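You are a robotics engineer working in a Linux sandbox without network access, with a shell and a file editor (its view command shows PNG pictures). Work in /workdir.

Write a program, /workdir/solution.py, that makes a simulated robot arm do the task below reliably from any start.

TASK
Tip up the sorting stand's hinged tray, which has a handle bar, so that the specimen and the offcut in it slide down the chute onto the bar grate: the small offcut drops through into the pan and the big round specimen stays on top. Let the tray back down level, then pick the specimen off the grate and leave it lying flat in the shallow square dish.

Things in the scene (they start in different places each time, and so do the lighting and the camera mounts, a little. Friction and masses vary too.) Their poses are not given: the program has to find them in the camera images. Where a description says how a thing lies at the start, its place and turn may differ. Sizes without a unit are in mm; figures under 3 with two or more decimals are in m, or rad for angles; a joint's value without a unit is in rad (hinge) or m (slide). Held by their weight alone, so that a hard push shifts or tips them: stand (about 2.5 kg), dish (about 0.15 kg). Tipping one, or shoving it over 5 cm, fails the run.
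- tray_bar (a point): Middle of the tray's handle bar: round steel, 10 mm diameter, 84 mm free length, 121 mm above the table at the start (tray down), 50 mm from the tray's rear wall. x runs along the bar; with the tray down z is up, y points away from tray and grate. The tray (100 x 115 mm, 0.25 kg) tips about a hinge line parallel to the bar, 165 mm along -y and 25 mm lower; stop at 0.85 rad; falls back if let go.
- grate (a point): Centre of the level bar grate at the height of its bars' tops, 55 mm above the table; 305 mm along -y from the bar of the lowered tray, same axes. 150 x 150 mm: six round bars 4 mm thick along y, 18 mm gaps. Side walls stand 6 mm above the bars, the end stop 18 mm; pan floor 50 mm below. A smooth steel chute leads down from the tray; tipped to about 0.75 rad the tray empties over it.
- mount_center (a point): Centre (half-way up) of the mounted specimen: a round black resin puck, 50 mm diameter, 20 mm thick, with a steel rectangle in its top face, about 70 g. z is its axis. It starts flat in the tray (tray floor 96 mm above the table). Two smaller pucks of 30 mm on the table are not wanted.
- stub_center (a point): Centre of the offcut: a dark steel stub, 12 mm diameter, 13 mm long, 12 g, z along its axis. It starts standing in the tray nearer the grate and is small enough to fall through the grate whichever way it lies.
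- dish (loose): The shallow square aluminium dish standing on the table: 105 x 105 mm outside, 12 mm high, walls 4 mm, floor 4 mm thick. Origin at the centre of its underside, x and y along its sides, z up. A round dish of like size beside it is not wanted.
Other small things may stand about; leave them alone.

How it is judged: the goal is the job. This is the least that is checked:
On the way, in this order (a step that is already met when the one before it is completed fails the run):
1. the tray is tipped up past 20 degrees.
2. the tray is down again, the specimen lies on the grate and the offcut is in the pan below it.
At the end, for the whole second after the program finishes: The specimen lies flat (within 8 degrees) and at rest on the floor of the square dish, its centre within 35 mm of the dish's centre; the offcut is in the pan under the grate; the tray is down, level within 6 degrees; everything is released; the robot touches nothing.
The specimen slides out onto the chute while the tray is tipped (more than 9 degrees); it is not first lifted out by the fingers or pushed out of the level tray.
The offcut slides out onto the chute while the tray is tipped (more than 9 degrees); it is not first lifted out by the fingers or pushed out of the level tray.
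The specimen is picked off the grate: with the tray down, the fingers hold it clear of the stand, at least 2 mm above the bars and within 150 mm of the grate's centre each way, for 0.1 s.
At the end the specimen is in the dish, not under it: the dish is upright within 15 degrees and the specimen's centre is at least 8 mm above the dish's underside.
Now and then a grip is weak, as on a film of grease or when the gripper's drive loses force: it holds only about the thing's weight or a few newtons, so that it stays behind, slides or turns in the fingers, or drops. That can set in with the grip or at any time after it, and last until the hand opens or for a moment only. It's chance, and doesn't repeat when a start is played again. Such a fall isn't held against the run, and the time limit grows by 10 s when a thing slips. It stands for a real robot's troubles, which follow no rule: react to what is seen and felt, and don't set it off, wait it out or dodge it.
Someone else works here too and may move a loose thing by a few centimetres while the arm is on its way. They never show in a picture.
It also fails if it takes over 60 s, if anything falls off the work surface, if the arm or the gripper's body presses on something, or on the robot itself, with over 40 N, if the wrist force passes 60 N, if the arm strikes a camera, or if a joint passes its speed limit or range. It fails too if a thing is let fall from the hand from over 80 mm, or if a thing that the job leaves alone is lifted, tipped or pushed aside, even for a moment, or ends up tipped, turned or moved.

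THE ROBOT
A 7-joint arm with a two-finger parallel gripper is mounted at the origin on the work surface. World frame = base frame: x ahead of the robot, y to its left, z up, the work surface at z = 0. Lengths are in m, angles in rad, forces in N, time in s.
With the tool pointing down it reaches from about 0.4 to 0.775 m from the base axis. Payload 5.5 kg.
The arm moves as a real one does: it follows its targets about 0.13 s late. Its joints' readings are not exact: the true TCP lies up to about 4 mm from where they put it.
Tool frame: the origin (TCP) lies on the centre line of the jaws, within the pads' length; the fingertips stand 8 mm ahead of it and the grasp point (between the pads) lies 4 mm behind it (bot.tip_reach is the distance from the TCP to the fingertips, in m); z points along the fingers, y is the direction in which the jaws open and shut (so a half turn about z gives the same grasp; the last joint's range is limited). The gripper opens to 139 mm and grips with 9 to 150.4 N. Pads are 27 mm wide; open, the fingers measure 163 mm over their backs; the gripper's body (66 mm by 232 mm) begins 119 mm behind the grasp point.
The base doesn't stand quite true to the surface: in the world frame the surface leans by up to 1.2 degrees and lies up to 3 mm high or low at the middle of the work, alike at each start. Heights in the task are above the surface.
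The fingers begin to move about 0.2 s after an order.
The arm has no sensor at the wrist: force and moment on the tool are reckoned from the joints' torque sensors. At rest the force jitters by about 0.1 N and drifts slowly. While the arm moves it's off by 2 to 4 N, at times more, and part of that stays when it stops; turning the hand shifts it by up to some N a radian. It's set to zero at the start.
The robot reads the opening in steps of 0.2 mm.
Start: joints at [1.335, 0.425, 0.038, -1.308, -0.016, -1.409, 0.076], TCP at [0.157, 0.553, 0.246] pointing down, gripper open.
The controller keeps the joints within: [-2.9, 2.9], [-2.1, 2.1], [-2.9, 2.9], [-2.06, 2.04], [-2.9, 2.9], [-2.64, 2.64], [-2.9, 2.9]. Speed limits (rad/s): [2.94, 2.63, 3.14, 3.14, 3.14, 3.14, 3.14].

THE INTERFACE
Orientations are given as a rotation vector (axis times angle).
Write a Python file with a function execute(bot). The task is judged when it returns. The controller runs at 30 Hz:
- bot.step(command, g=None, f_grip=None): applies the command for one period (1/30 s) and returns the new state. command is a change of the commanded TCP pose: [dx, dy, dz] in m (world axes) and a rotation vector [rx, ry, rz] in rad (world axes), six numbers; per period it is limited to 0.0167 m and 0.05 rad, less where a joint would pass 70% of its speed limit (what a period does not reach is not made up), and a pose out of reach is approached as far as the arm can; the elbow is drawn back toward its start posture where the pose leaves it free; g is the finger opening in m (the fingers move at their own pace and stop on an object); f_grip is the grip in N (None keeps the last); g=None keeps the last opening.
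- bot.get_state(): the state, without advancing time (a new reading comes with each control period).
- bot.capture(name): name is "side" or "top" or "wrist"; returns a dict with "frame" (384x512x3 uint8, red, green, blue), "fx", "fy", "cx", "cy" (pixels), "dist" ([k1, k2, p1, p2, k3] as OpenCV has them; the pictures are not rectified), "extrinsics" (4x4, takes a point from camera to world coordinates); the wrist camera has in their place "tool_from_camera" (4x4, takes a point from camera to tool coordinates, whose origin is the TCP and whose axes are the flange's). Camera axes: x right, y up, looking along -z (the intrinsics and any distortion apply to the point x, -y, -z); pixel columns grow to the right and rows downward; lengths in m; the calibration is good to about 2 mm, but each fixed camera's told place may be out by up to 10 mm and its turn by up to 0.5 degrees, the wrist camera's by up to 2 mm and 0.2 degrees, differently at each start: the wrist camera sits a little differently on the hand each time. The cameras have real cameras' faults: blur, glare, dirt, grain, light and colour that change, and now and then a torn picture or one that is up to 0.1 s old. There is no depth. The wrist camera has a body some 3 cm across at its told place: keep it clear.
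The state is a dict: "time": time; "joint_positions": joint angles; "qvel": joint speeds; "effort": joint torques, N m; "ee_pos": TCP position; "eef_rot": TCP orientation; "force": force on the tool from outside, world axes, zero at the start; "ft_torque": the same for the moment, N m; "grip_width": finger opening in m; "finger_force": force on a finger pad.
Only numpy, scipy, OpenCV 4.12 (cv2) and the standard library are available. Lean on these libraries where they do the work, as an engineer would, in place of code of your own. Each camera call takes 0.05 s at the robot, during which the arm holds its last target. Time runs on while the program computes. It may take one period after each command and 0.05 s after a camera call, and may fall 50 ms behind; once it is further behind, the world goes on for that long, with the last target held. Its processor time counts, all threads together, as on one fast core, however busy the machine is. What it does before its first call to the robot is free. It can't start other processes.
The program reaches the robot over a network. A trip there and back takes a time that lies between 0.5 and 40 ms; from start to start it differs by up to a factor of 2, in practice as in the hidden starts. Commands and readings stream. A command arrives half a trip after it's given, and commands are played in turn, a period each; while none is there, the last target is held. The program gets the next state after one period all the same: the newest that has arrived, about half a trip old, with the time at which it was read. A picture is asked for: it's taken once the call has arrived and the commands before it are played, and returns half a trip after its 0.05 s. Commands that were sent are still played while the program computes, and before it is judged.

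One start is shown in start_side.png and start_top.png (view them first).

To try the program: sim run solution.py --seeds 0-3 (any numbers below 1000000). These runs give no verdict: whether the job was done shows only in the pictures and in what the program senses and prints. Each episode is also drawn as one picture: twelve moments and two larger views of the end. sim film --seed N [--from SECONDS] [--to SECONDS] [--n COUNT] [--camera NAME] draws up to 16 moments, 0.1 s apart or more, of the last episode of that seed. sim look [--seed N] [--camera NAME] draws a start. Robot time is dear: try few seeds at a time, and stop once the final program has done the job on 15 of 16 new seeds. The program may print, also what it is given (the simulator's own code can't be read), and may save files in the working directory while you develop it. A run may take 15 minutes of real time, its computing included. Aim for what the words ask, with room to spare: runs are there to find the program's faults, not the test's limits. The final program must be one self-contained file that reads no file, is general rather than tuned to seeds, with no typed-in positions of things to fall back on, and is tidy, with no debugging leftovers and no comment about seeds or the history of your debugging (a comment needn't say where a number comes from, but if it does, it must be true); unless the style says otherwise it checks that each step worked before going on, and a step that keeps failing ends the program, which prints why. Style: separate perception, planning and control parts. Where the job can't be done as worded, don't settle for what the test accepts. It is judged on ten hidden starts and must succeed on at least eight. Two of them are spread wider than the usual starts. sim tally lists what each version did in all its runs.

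View /workdir/start_side.png

View /workdir/start_top.png

```bash
cd /workdir; ls -la; sim --help; sim run --help; sim look --help; sim film --help; python3 -V; nproc
```

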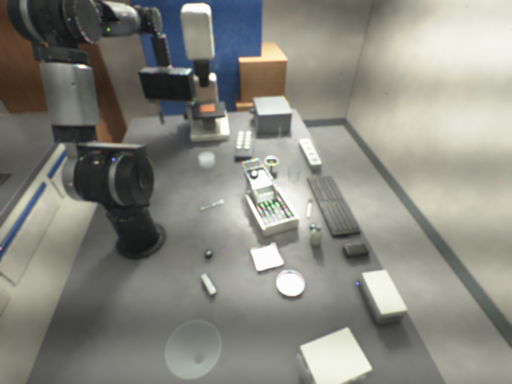

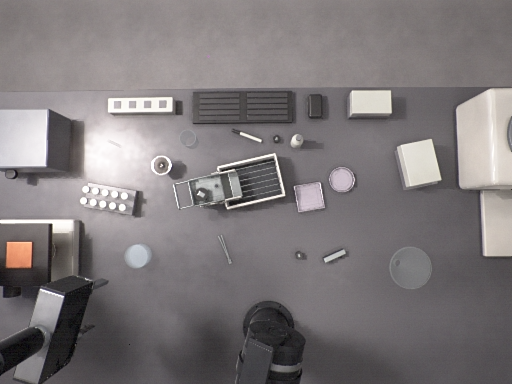

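```text
total 472
drwxr-xr-x  3 agent agent   4096 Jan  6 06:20 .
drwxr-xr-x 23 root  root    4096 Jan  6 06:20 ..
drwxr-xr-x  2 agent agent   4096 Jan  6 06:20 pics
-rw-r--r--  1 agent agent 220213 Jan  1  1970 start_side.png
-rw-r--r--  1 agent agent 248758 Jan  1  1970 start_top.png
usage: sim [-h] {run,look,film,tally} ...

positional arguments:
  {run,look,film,tally}

options:
  -h, --help            show this help message and exit
usage: sim run [-h] [--seeds SEEDS] [--film] program

positional arguments:
  program

options:
  -h, --help     show this help message and exit
  --seeds SEEDS
  --film
usage: sim look [-h] [--seed SEED] [--camera CAMERA]

options:
  -h, --help       show this help message and exit
  --seed SEED
  --camera CAMERA
usage: sim film [-h] [--seed SEED] [--from START] [--to STOP] [--n N]
                [--camera CAMERA]

options:
  -h, --help       show this help message and exit
  --seed SEED
  --from START
  --to STOP
  --n N
  --camera CAMERA
Python 3.13.15
4
```

```bash
cd /workdir; ls pics; for s in 0 1 2 3 4 5; do sim look --seed $s --camera top; done; sim look --seed 0 --camera wrist; sim look --seed 0; ls pics; sim tally; python3 -c "import cv2,scipy,numpy;print(cv2.__version__,scipy.__version__,numpy.__version__)"; pip list 2>/dev/null
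```

```text
picture: /workdir/pics/look_1.png
picture: /workdir/pics/look_2.png
picture: /workdir/pics/look_3.png
picture: /workdir/pics/look_4.png
picture: /workdir/pics/look_5.png
picture: /workdir/pics/look_6.png
picture: /workdir/pics/look_7.png
picture: /workdir/pics/look_8.png
look_1.png
look_2.png
look_3.png
look_4.png
look_5.png
look_6.png
look_7.png
look_8.png
no runs yet
4.12.0 1.16.1 2.3.5
```

```bash
cd /workdir; python3 -c "
import cv2,numpy as np
I=[cv2.imread(f'pics/look_{i}.png') for i in range(1,9)]
print([i.shape for i in I])
cv2.imwrite('m.png',np.vstack([np.hstack(I[0:3]),np.hstack(I[3:6])]))"
```

View /workdir/m.png

View /workdir/pics/look_7.png

View /workdir/pics/look_8.png

```text
[(384, 512, 3), (384, 512, 3), (384, 512, 3), (384, 512, 3), (384, 512, 3), (384, 512, 3), (384, 512, 3), (384, 512, 3)]
```

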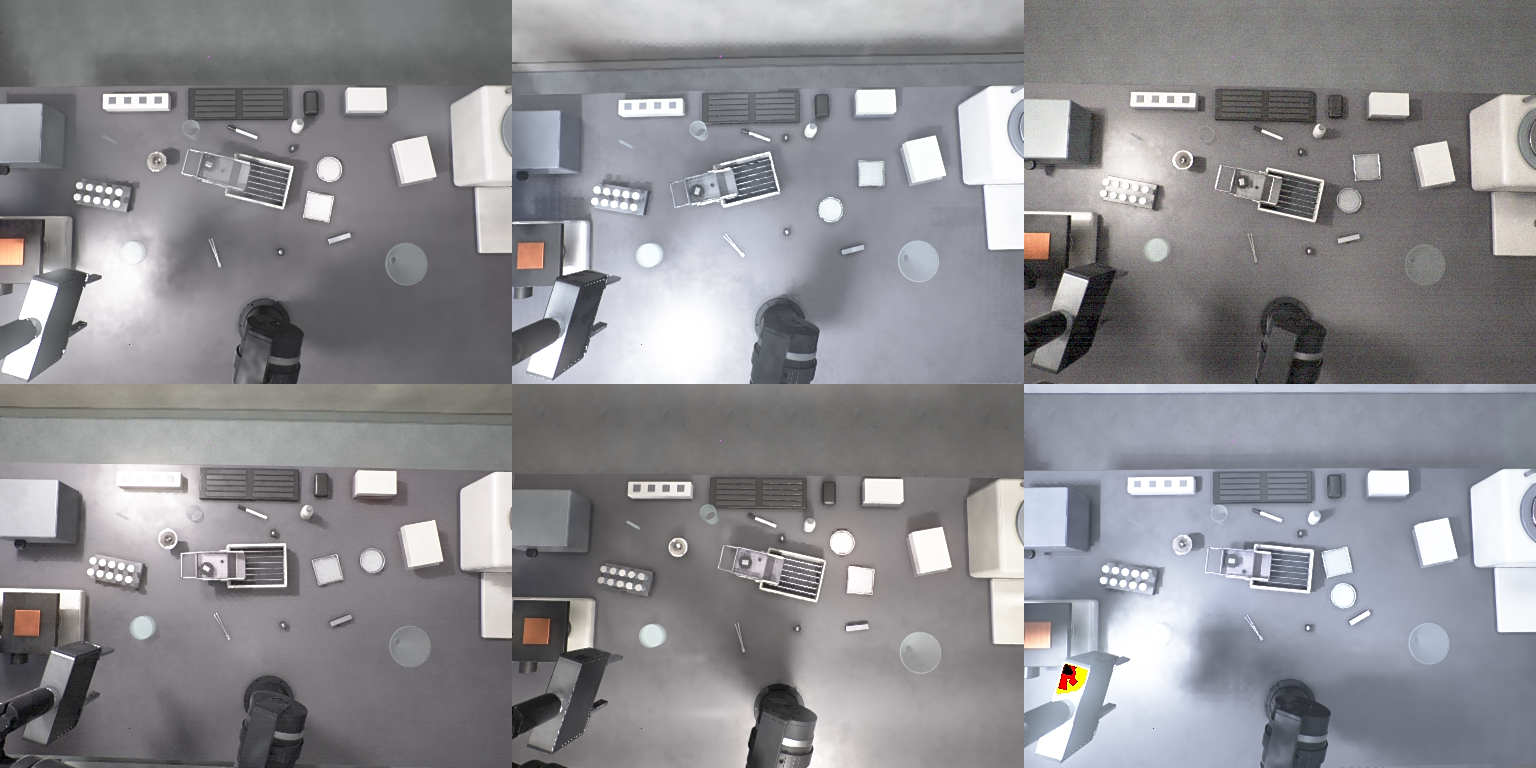

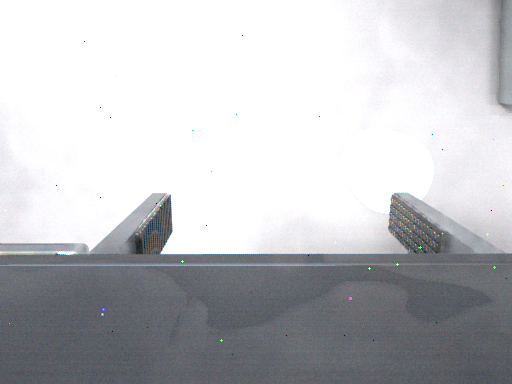

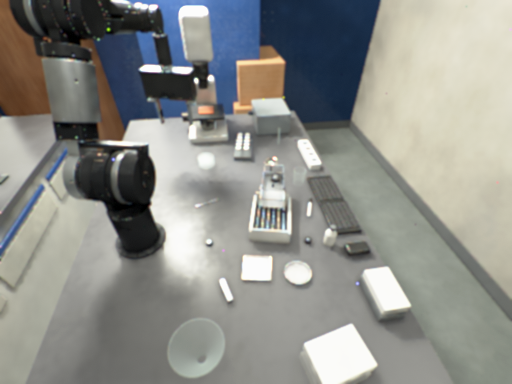

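```bash
cd /workdir; mkdir -p data; cat > probe.py <<'E'
import numpy as np, pickle, time
from scipy.spatial.transform import Rotation as R
def execute(bot):
    np.set_printoptions(precision=4,suppress=True)
    s=bot.get_state(); print(s, bot.tip_reach, [a for a in dir(bot) if a[0]!='_'])
    out=[]
    for n in ('top','side','wrist'):
        c=bot.capture(n); print(n,{k:v for k,v in c.items() if k!='frame'}); out.append((n,c,bot.get_state()))
    print(R.from_rotvec(s['eef_rot']).as_matrix())
    pickle.dump(out,open('data/p0.pkl','wb'))
E
sim run probe.py --seeds 0
```

```text
seed 0: ran (1.47 s)
  peaks (forces smoothed over 0.04 s; joint_speed as a share of its limit): {'wrist_N': 0.04, 'joint_speed': 0.0}
  printed:
    {'time': 0.0, 'joint_positions': array([ 1.3346,  0.4248,  0.0377, -1.309 , -0.0155, -1.4088,  0.0764]), 'qvel': array([-0.0009, -0.0002, -0.0005, -0.    ,  0.0003,  0.0015,  0.    ]), 'effort': array([  0.6705, -72.9246,  -2.8076,  25.704 ,  -1.7622,  -0.0691,
             0.0172]), 'ee_pos': array([0.1564, 0.553 , 0.2462]), 'eef_rot': array([ 2.5054,  1.8948, -0.001 ]), 'force': array([0., 0., 0.]), 'ft_torque': array([-0.0017, -0.0011, -0.0026]), 'finger_force': 0.0, 'grip_width': 0.13870000000000002} 0.008 ['Unreachable', 'capture', 'get_state', 'step', 'tip_reach']
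    top {'fx': 314.25600000000003, 'fy': 313.77600000000007, 'cx': 257.38800000000003, 'cy': 194.5, 'dist': array([-0.0536,  0.0599,  0.0004,  0.0013, -0.0205]), 'extrinsics': array([[-0.0102,  0.9973, -0.0724,  0.4176],
           [-0.9999, -0.0102,  0.0004,  0.0249],
           [-0.0003,  0.0724,  0.9974,  1.2373],
           [ 0.    ,  0.    ,  0.    ,  1.    ]])}
    side {'fx': 269.7142857142857, 'fy': 269.7142857142857, 'cx': 259.3857142857143, 'cy': 206.35714285714286, 'dist': array([-0.015,  0.   ,  0.   ,  0.   ,  0.   ]), 'extrinsics': array([[ 0.987 ,  0.0994, -0.126 ,  0.3542],
           [-0.1599,  0.6739, -0.7213, -0.7943],
           [ 0.0132,  0.7321,  0.6811,  0.871 ],
           [ 0.    ,  0.    ,  0.    ,  1.    ]])}
    wrist {'fx': 391.672, 'fy': 391.672, 'cx': 253.02800000000002, 'cy': 173.652, 'dist': array([0., 0., 0., 0., 0.]), 'tool_from_camera': array([[ 0.0005,  0.9767,  0.2147,  0.0759],
           [ 1.    , -0.0007,  0.0004, -0.0176],
           [ 0.0005,  0.2147, -0.9767, -0.2337],
           [ 0.    ,  0.    ,  0.    ,  1.    ]])}
    [[ 0.2723  0.9622 -0.0003]
     [ 0.9622 -0.2723 -0.0007]
     [-0.0007 -0.0001 -1.    ]]
1 run
```

```bash
cd /workdir; cat > probe.py <<'E'
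import numpy as np, pickle, time, os
from scipy.spatial.transform import Rotation as R
def execute(bot):
    np.set_printoptions(precision=4,suppress=True)
    s=bot.get_state(); out=[]
    cp=s['ee_pos'].copy(); cr=R.from_rotvec(s['eef_rot'])
    def cap(n):
        c=bot.capture(n); out.append((n,c,bot.get_state()))
    def move(p,yaw=0,v=0.3,tilt=0):
        nonlocal cp,cr
        r=R.from_euler('z',yaw)*R.from_euler('x',np.pi)*R.from_euler('y',tilt)
        d=np.array(p)-cp; w=(r*cr.inv()).as_rotvec()
        n=int(30*max(1.6*np.linalg.norm(d)/v,1.6*np.linalg.norm(w)/0.9,0.3))
        u=np.linspace(0,1,n+1); u=u*u*(3-2*u)
        for k in np.diff(u): s=bot.step(np.r_[d*k,w*k])
        cp=np.array(p,float);cr=r
        for i in range(14): s=bot.step(np.zeros(6))
        print(s['time'],s['ee_pos']-cp,(R.from_rotvec(s['eef_rot'])*cr.inv()).as_rotvec(),s['force'],s['joint_positions'])
    cap('top');cap('top');cap('side')
    for p,y in [((0.55,0.05,0.34),0),((0.55,0.2,0.22),0),((0.55,0.05,0.2),0),((0.55,-0.08,0.2),0),((0.55,-0.28,0.25),0),((0.47,0.05,0.25),0),((0.63,0.05,0.25),0)]:
        move(p,y); cap('wrist'); cap('wrist')
    k=len(os.listdir('data'))
    pickle.dump(out,open(f'data/p{k}.pkl','wb'))
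E
sim run probe.py --seeds 0-2; ls data
cat > show.py <<'E'
import pickle,sys,cv2,numpy as np
def grid(I,n):
    I=list(I)
    while len(I)%n: I.append(np.zeros_like(I[0]))
    return np.vstack([np.hstack(I[i:i+n]) for i in range(0,len(I),n)])
if __name__=='__main__':
    d=pickle.load(open(sys.argv[1],'rb'))
    cv2.imwrite(sys.argv[2],grid([c['frame'][:,:,::-1] for n,c,s in d[1:3]+d[3::2]],3))
E
for i in 1 2 3; do python3 show.py data/p$i.pkl m$i.png; done
```

View /workdir/m1.png

View /workdir/m2.png

View /workdir/m3.png

```text
seed 0: ran (15.29 s, 0.07 s of it while the program computed)
  peaks (forces smoothed over 0.04 s; joint_speed as a share of its limit): {'wrist_N': 2.75, 'joint_speed': 0.27}
  printed:
    4.075 [-0.0002  0.0007  0.0005] [-0.0001 -0.0001  0.0008] [ 2.8806 -3.5526 -0.969 ] [ 0.2695  0.4179 -0.1856 -1.0961  0.075  -1.6337  0.1035]
    5.6667 [ 0.0004 -0.0001  0.0003] [-0.0003 -0.0009 -0.0007] [ 3.7607 -4.8747 -0.385 ] [ 0.4557  0.4844 -0.0706 -1.2965  0.033  -1.3611  0.387 ]
    7.0583 [0.0001 0.0016 0.0003] [ 0.0005 -0.0007  0.0023] [ 3.079  -3.8746 -0.38  ] [ 0.222   0.4311 -0.092  -1.4354  0.0405 -1.2762  0.1244]
    8.3167 [ 0.001   0.0019 -0.0001] [ 0.0004 -0.0009  0.003 ] [ 3.2359 -4.8594  0.4597] [-0.0161  0.4384 -0.0879 -1.4247  0.0394 -1.2793 -0.11  ]
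    9.975 [0.0011 0.0012 0.0006] [-0.0003 -0.0014  0.0025] [ 3.2952 -5.9487  0.7434] [-0.4025  0.5303 -0.0115 -1.1363  0.0061 -1.4736 -0.4155]
    12.3667 [-0.0001 -0.0006  0.0001] [-0.0009 -0.0003 -0.0019] [ 3.477  -4.1117 -0.0512] [ 0.1722  0.2108  0.0139 -1.5981 -0.004  -1.3325  0.1887]
    13.7917 [0.0002 0.0005 0.0015] [ 0.0001 -0.0028  0.0002] [ 4.2107 -4.9816 -1.8064] [ 0.0782  0.536   0.1084 -1.1151 -0.0558 -1.4904  0.1756]
seed 1: ran (15.22 s)
  peaks (forces smoothed over 0.04 s; joint_speed as a share of its limit): {'wrist_N': 2.74, 'joint_speed': 0.27}
  printed:
    4.0833 [-0.0002  0.0008  0.0005] [-0.0001 -0.0001  0.0008] [-4.8541  2.5927 -1.5728] [ 0.2695  0.4178 -0.1856 -1.0961  0.075  -1.6337  0.1035]
    5.675 [ 0.0003 -0.0001  0.0004] [-0.0003 -0.0009 -0.0006] [-4.961   0.4555  1.1472] [ 0.4557  0.4844 -0.0706 -1.2965  0.033  -1.3612  0.387 ]
    7.0667 [0.0001 0.0016 0.0003] [ 0.0004 -0.0007  0.0023] [-2.7243  0.4757  0.2034] [ 0.222   0.4311 -0.092  -1.4353  0.0405 -1.2762  0.1244]
    8.325 [ 0.001   0.0019 -0.0001] [ 0.0004 -0.0009  0.003 ] [-3.6349  0.6726  0.765 ] [-0.0161  0.4384 -0.0879 -1.4246  0.0394 -1.2794 -0.11  ]
    9.975 [0.001  0.0013 0.0006] [-0.0003 -0.0013  0.0024] [-5.7573  0.489  -0.6791] [-0.4025  0.5303 -0.0115 -1.1363  0.0061 -1.4737 -0.4154]
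    12.3667 [-0.0001 -0.0006  0.0001] [-0.001  -0.0003 -0.0019] [-3.9151  0.0709  0.496 ] [ 0.1722  0.2108  0.0139 -1.5981 -0.004  -1.3326  0.1887]
    13.7917 [0.0002 0.0004 0.0015] [ 0.0001 -0.0028  0.0002] [-3.8897  1.6193 -1.7021] [ 0.0782  0.536   0.1084 -1.1151 -0.0559 -1.4904  0.1756]
seed 2: ran (15.27 s)
  peaks (forces smoothed over 0.04 s; joint_speed as a share of its limit): {'wrist_N': 2.74, 'joint_speed': 0.27}
  printed:
    4.0833 [-0.0002  0.0008  0.0005] [-0.0001 -0.0001  0.0008] [-1.2059 -1.1679  0.8485] [ 0.2699  0.4181 -0.1863 -1.0958  0.0754 -1.6338  0.1032]
    5.6833 [ 0.0003 -0.0001  0.0003] [-0.0003 -0.0008 -0.0007] [-2.5155 -1.4223  1.2499] [ 0.4558  0.4845 -0.071  -1.2964  0.0332 -1.3612  0.3869]
    7.075 [0.0001 0.0016 0.0003] [ 0.0005 -0.0007  0.0023] [-1.419  -1.4172 -0.0829] [ 0.2222  0.4312 -0.0922 -1.4352  0.0406 -1.2763  0.1243]
    8.3417 [ 0.0009  0.0019 -0.0001] [ 0.0004 -0.0009  0.003 ] [-1.7453 -1.6143 -0.2301] [-0.016   0.4385 -0.0882 -1.4246  0.0396 -1.2795 -0.1102]
    10.0083 [0.0011 0.0013 0.0005] [-0.0002 -0.0013  0.0025] [-1.8273 -1.5425 -0.9256] [-0.4024  0.5305 -0.0117 -1.1361  0.0062 -1.4737 -0.4156]
    12.4 [-0.0001 -0.0006  0.0002] [-0.001  -0.0003 -0.002 ] [-0.2712 -1.9433 -0.0006] [ 0.1719  0.2108  0.0142 -1.5982 -0.0041 -1.3326  0.1887]
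    13.8333 [0.0002 0.0004 0.0015] [ 0.0001 -0.0027  0.0002] [-0.3508 -1.2654 -2.3453] [ 0.0782  0.5361  0.1084 -1.1151 -0.0558 -1.4905  0.1756]
seed 0 drawn, picture: /workdir/pics/film_4_0.png
seed 1 drawn, picture: /workdir/pics/film_4_1.png
seed 2 drawn, picture: /workdir/pics/film_4_2.png
3 run
p0.pkl
p1.pkl
p2.pkl
p3.pkl
```

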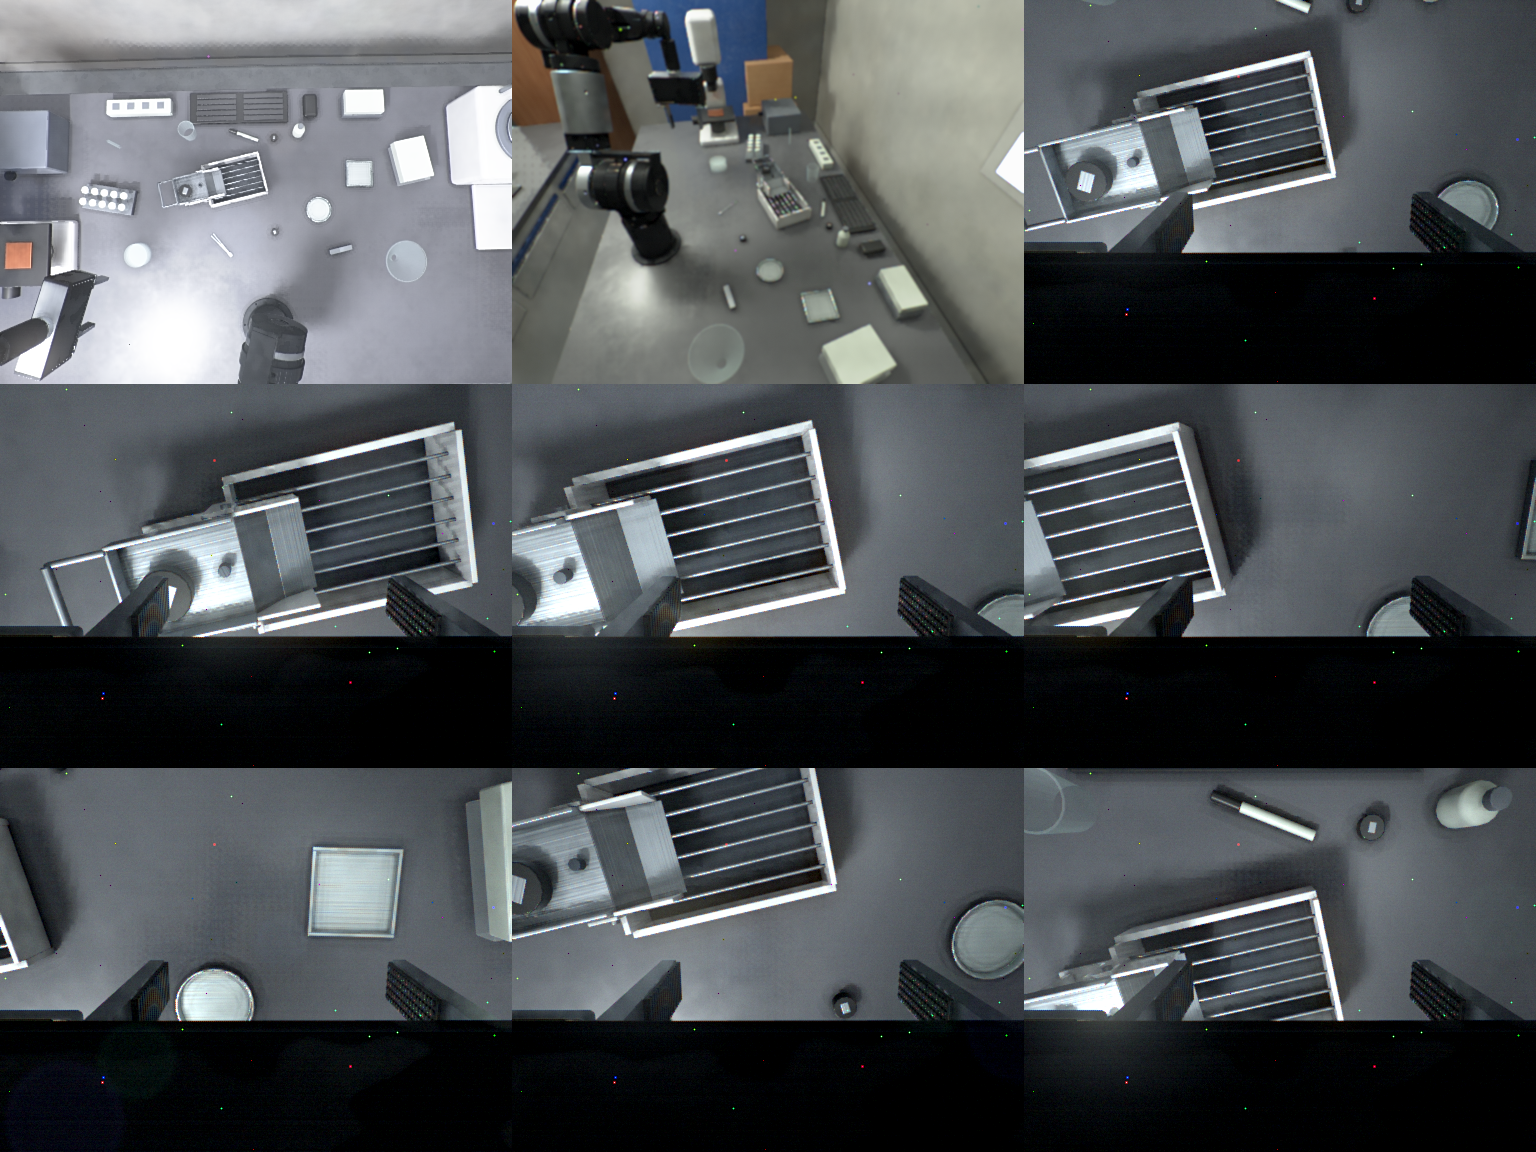

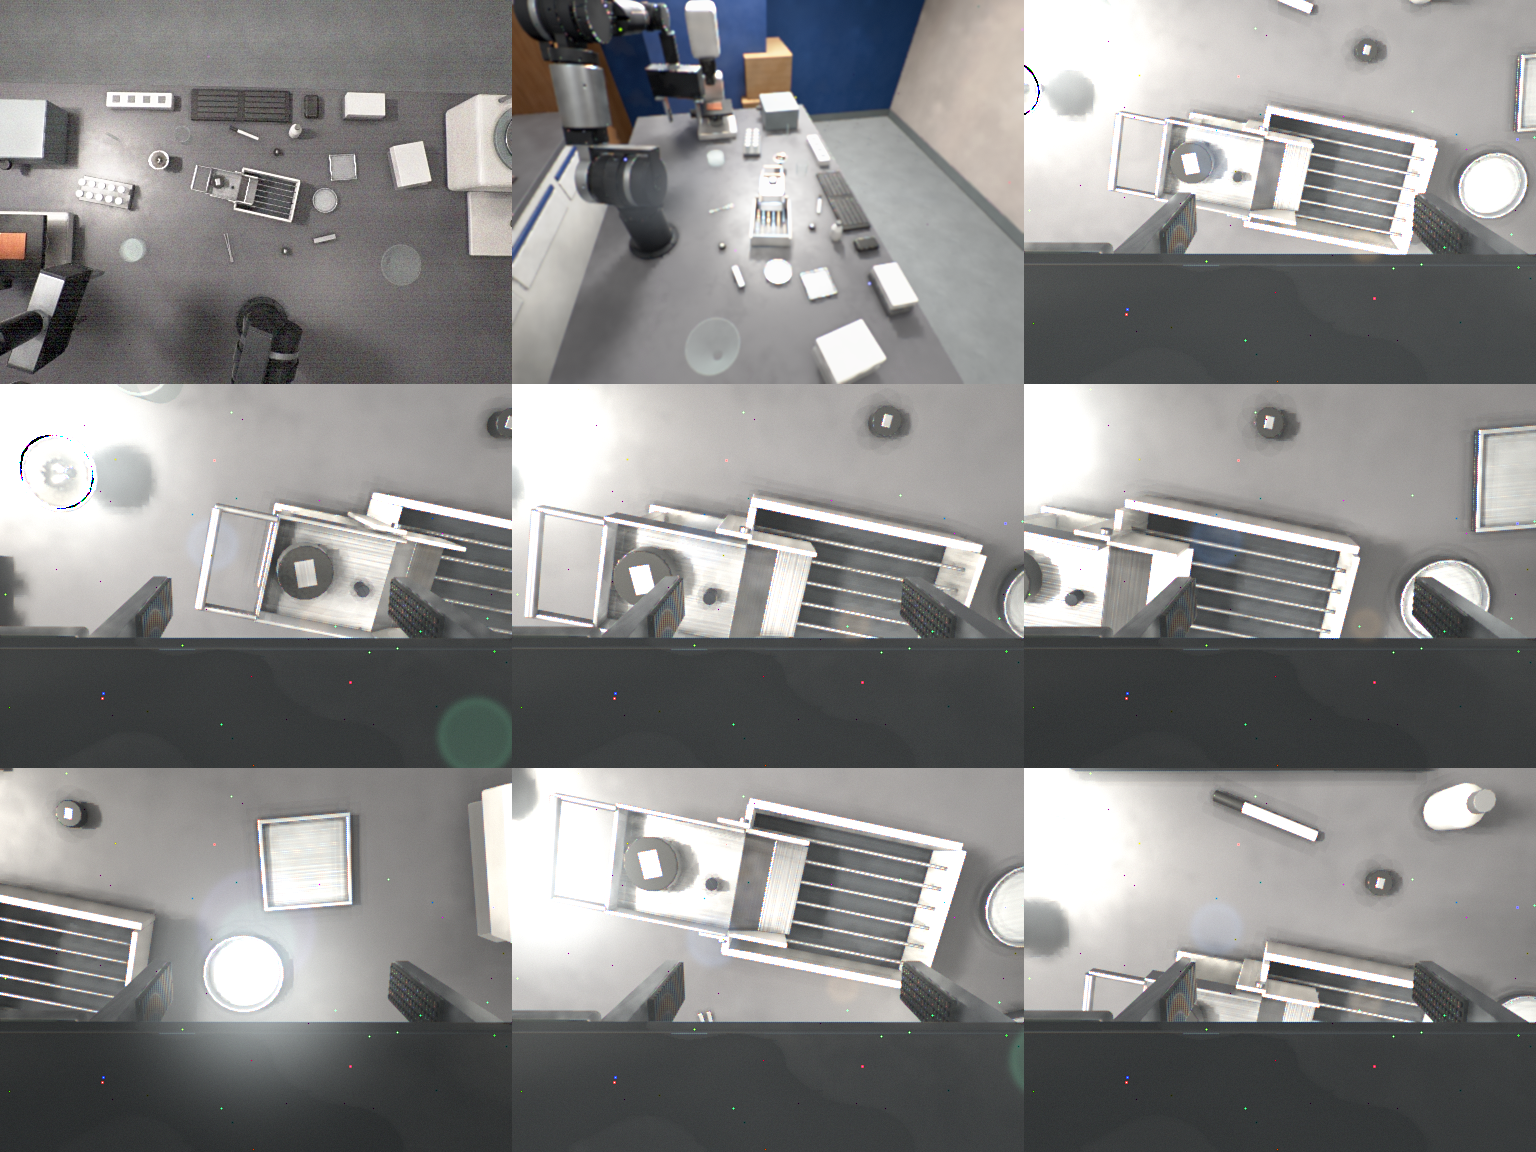

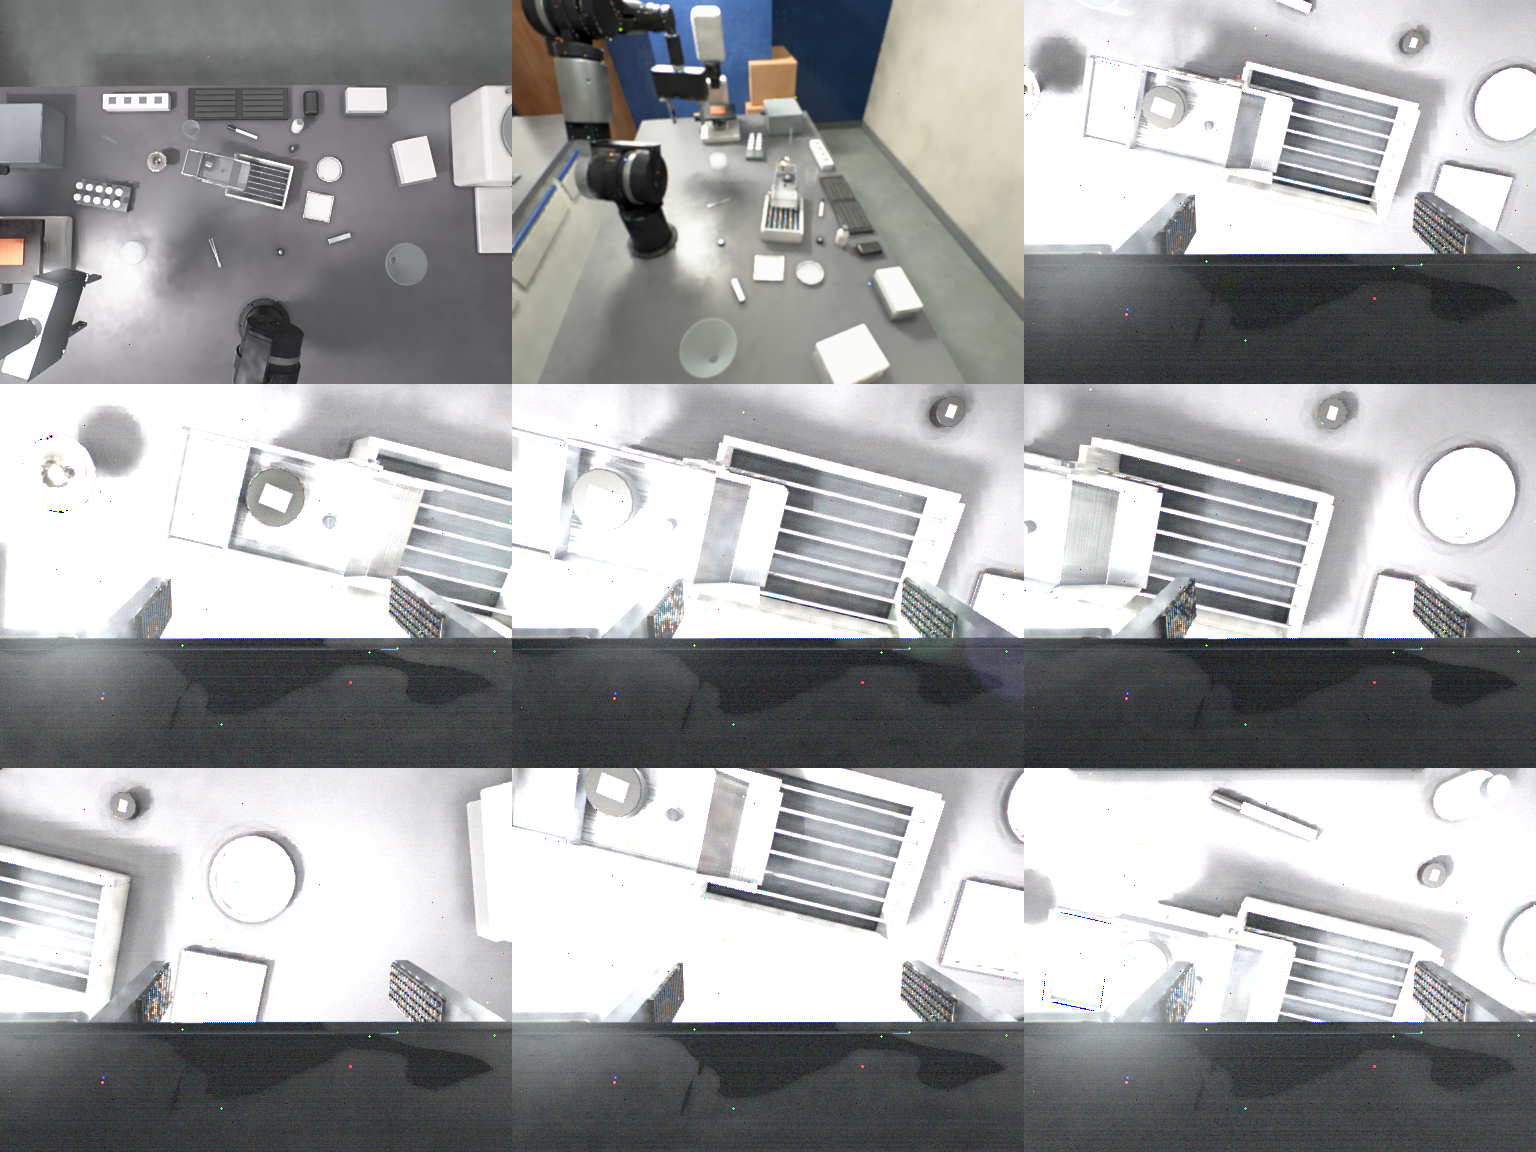

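```bash
cd /workdir; python3 -c "
import pickle,cv2,numpy as np
a=pickle.load(open('data/p1.pkl','rb'));b=pickle.load(open('data/p2.pkl','rb'))
f=lambda c:cv2.resize(c[1]['frame'][:256,:,::-1],None,fx=3,fy=3,interpolation=cv2.INTER_CUBIC)
cv2.imwrite('m1.png',np.vstack([f(a[5]),f(b[13])]))
cv2.imwrite('m2.png',np.vstack([f(a[13]),f(b[7])]))
for d in (a,b,pickle.load(open('data/p3.pkl','rb'))):
  print(d[3][1]['tool_from_camera'].round(4),d[3][1]['fx'],d[3][1]['cx'],d[0][1]['extrinsics'].round(3))
"
```

View /workdir/m1.png

View /workdir/m2.png

View /workdir/pics/film_4_1.png

```text
[[ 5.000e-04  9.767e-01  2.147e-01  7.590e-02]
 [ 1.000e+00 -7.000e-04  4.000e-04 -1.760e-02]
 [ 5.000e-04  2.147e-01 -9.767e-01 -2.337e-01]
 [ 0.000e+00  0.000e+00  0.000e+00  1.000e+00]] 391.672 253.02800000000002 [[-0.02   0.996 -0.083  0.395]
 [-1.    -0.02  -0.005  0.037]
 [-0.007  0.083  0.997  1.255]
 [ 0.     0.     0.     1.   ]]
[[ 5.000e-04  9.767e-01  2.147e-01  7.590e-02]
 [ 1.000e+00 -7.000e-04  4.000e-04 -1.760e-02]
 [ 5.000e-04  2.147e-01 -9.767e-01 -2.337e-01]
 [ 0.000e+00  0.000e+00  0.000e+00  1.000e+00]] 391.672 253.02800000000002 [[ 0.014  0.997 -0.08   0.41 ]
 [-1.     0.015  0.022  0.052]
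 [ 0.023  0.08   0.997  1.265]
 [ 0.     0.     0.     1.   ]]
[[ 5.000e-04  9.767e-01  2.147e-01  7.590e-02]
 [ 1.000e+00 -7.000e-04  4.000e-04 -1.760e-02]
 [ 5.000e-04  2.147e-01 -9.767e-01 -2.337e-01]
 [ 0.000e+00  0.000e+00  0.000e+00  1.000e+00]] 391.672 253.02800000000002 [[-0.01   0.997 -0.072  0.418]
 [-1.    -0.01   0.     0.025]
 [-0.     0.072  0.997  1.237]
 [ 0.     0.     0.     1.   ]]
```

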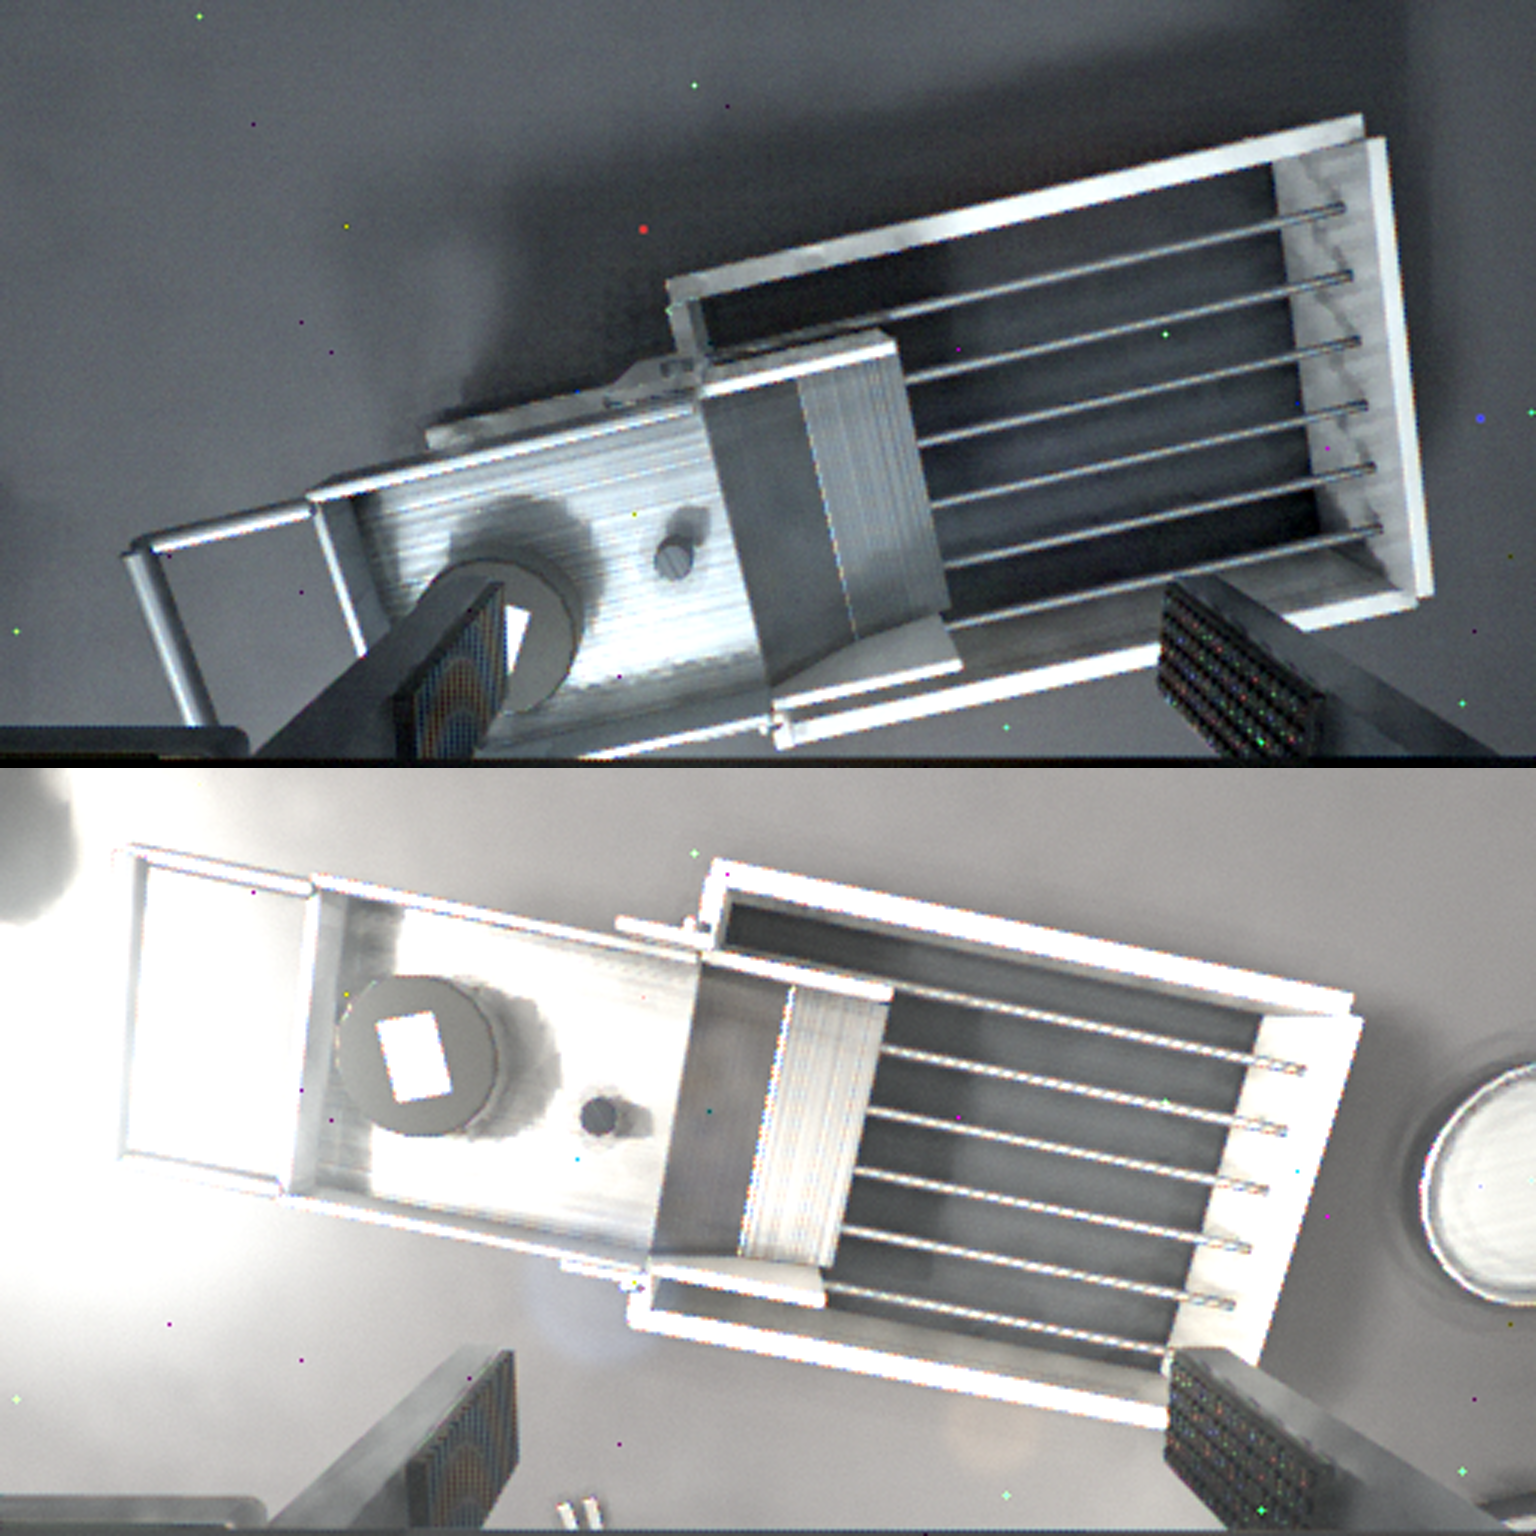

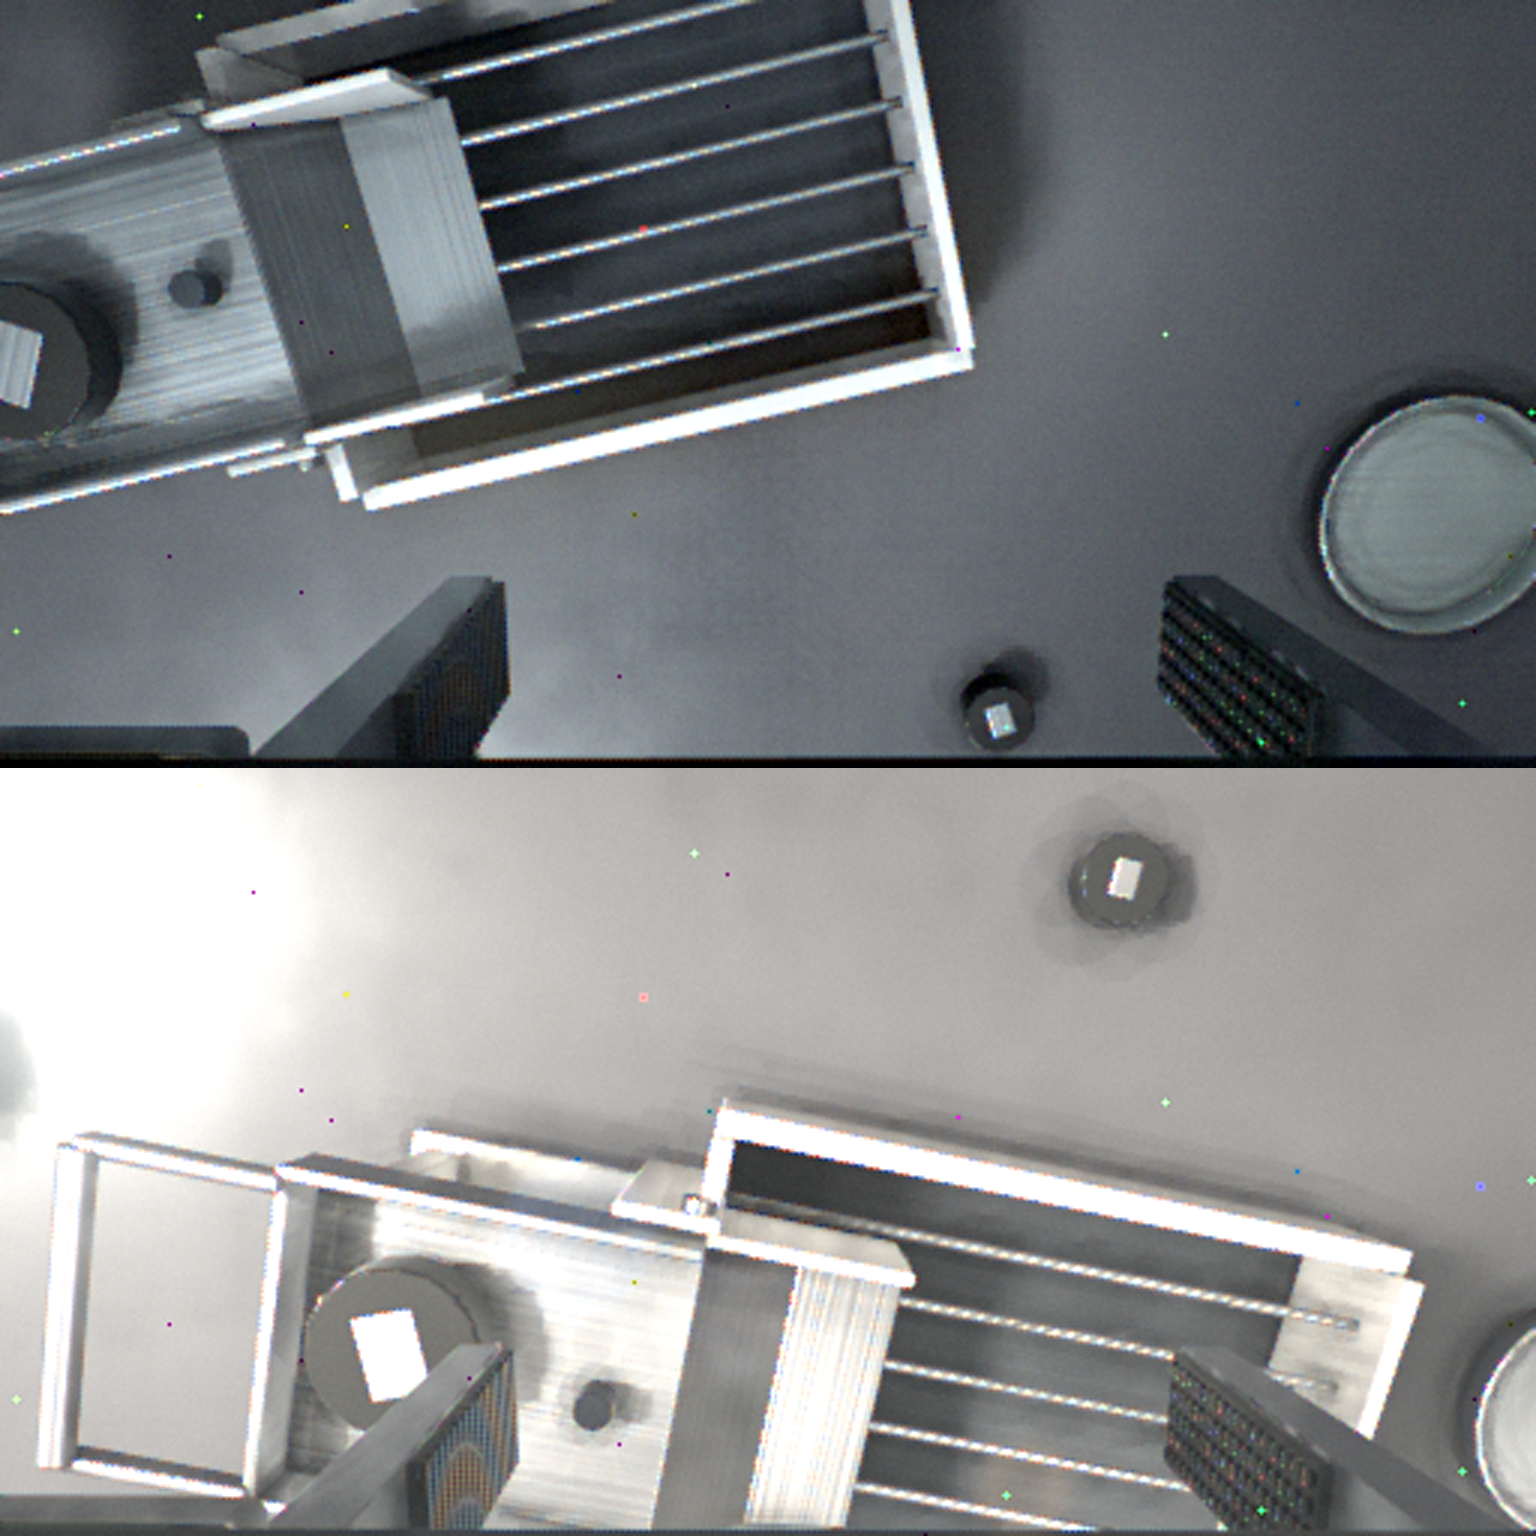

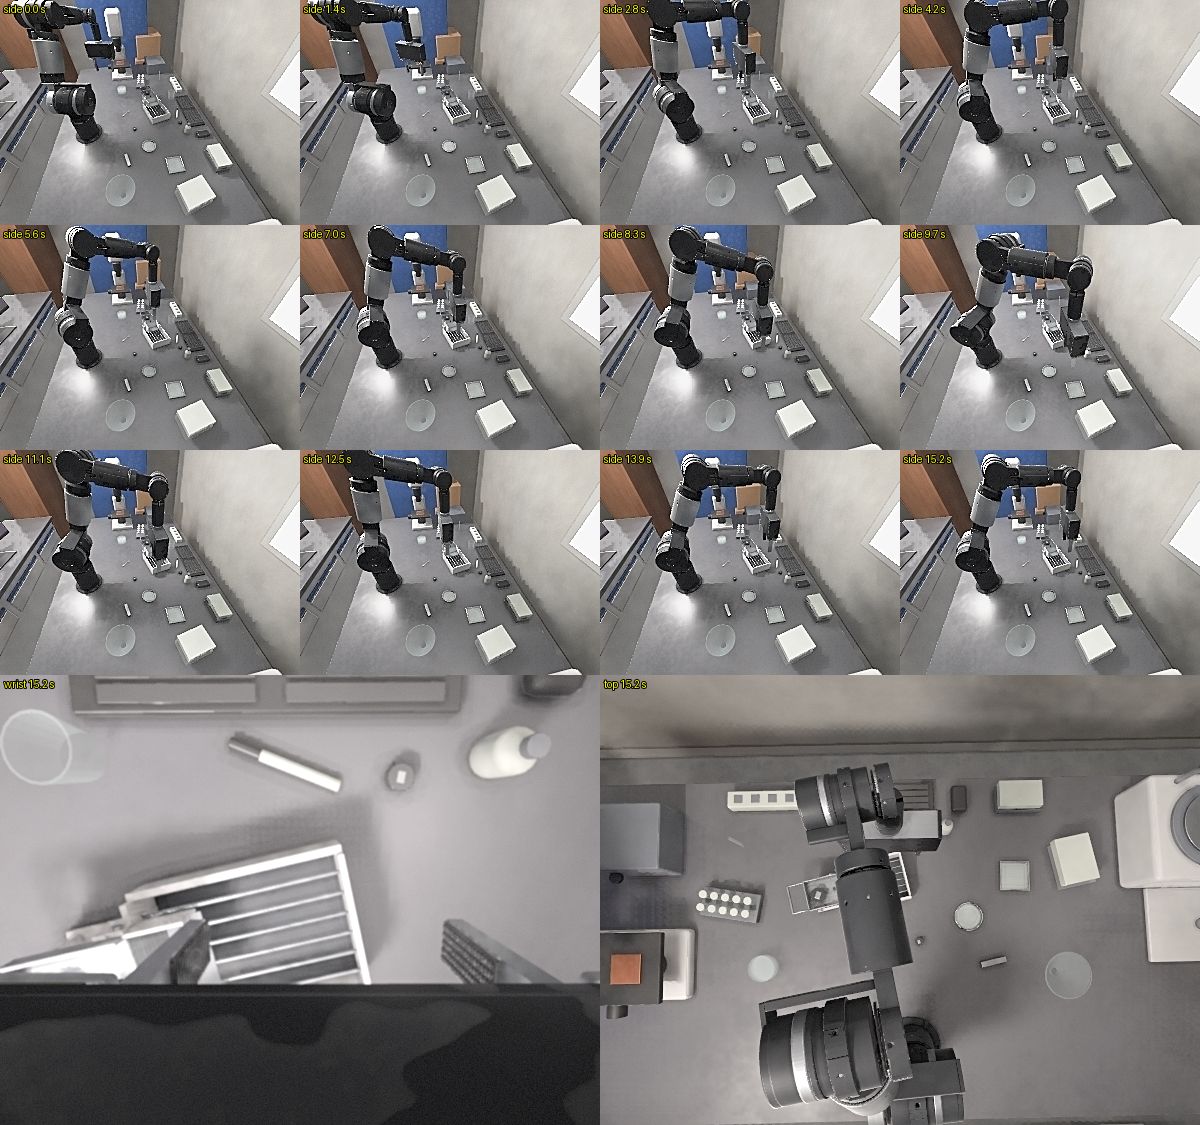

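```bash
cd /workdir; cat > geo.py <<'E'
import pickle,cv2,numpy as np
from scipy.spatial.transform import Rotation as R
from scipy.optimize import least_squares
np.set_printoptions(precision=4,suppress=True,linewidth=150)
def cam(c,s):
    T=np.eye(4);T[:3,:3]=R.from_rotvec(s['eef_rot']).as_matrix();T[:3,3]=s['ee_pos']
    return T@c['tool_from_camera']@np.diag([1,-1,-1,1])
def proj(c,T,P):
    q=(P-T[:3,3])@T[:3,:3]; return np.stack([c['fx']*q[...,0]/q[...,2]+c['cx'],c['fy']*q[...,1]/q[...,2]+c['cy']],-1)
def tri(obs):
    f=lambda P:np.concatenate([proj(c,cam(c,s),P)-((np.array(uv)+.5)/3-.5) for (n,c,s),uv in obs])
    r=least_squares(f,[.5,0,.05]);return r.x,np.abs(r.fun).max()
a=pickle.load(open('data/p1.pkl','rb'));b=pickle.load(open('data/p2.pkl','rb'))
if __name__=='__main__':
  for nm,u,v in [('wall end outer',(1417,607),(972,369)),('stop outer',(1433,594),(973,347)),('bar6 end',(1382,528),(936,293)),('bar2 end',(1352,274),(886,37)),('wall start outer',(779,748),(369,510)),('chute wall end outer',(962,668),(485,402)),('chute wall2 end outer',(893,339),(387,69)),('chute lip',(948,608),(523,371)),('stub',(673,562),(188,289))]:
    print(nm,tri([(a[5],u),(a[13],v)]))
  for nm,u,v in [('wall start outer',(714,858),(723,1101)),('wall end outer',(1354,994),(1412,1252)),('stop outer',(1362,1019),(1423,1285)),('bar1 end',(1305,1070),(1358,1325)),('chute wall end outer',(893,988),(914,1274)),('tray rear corner',(313,874),(279,1166)),('puck',(414,1056),(390,1355)),('bar inner',(147,864),(96,1153)),('bar inner2',(133,1153),(75,1458))]:
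    print(nm,tri([(b[13],(u[0],u[1]-768)),(b[7],(v[0],v[1]-768))]))
E
python3 geo.py
```

```text
wall end outer (array([ 0.5102, -0.0083,  0.065 ]), np.float64(0.6915196263130952))
stop outer (array([ 0.5185, -0.006 ,  0.0773]), np.float64(0.4984051889454264))
bar6 end (array([0.5368, 0.0045, 0.0603]), np.float64(0.9293062989570444))
bar2 end (array([0.622 , 0.024 , 0.0602]), np.float64(1.1592529969284158))
wall start outer (array([0.4577, 0.2109, 0.0618]), np.float64(0.11020523174431673))
chute wall end outer (array([0.5032, 0.1553, 0.1074]), np.float64(0.530285668391997))
chute wall2 end outer (array([0.6042, 0.1793, 0.1082]), np.float64(0.8717430608686634))
chute lip (array([0.5087, 0.1523, 0.0599]), np.float64(0.28679593058815556))
stub (array([0.5388, 0.244 , 0.1134]), np.float64(0.4114215253749052))
wall start outer (array([0.6045, 0.0819, 0.0562]), np.float64(1.0651057190765698))
wall end outer (array([ 0.5585, -0.1368,  0.0685]), np.float64(0.2524797406705943))
stop outer (array([ 0.5501, -0.1353,  0.0791]), np.float64(0.43359565242786857))
bar1 end (array([ 0.5327, -0.1263,  0.0606]), np.float64(0.45170918418017436))
chute wall end outer (array([0.5592, 0.0258, 0.1084]), np.float64(0.3043865049291412))
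tray rear corner (array([0.591 , 0.1972, 0.1227]), np.float64(0.6291144480618698))
puck (array([0.5389, 0.1713, 0.1218]), np.float64(0.5335595161836011))
bar inner (array([0.5941, 0.2466, 0.1204]), np.float64(0.5286567750453841))
bar inner2 (array([0.5103, 0.2581, 0.1265]), np.float64(0.5633601081713664))
```

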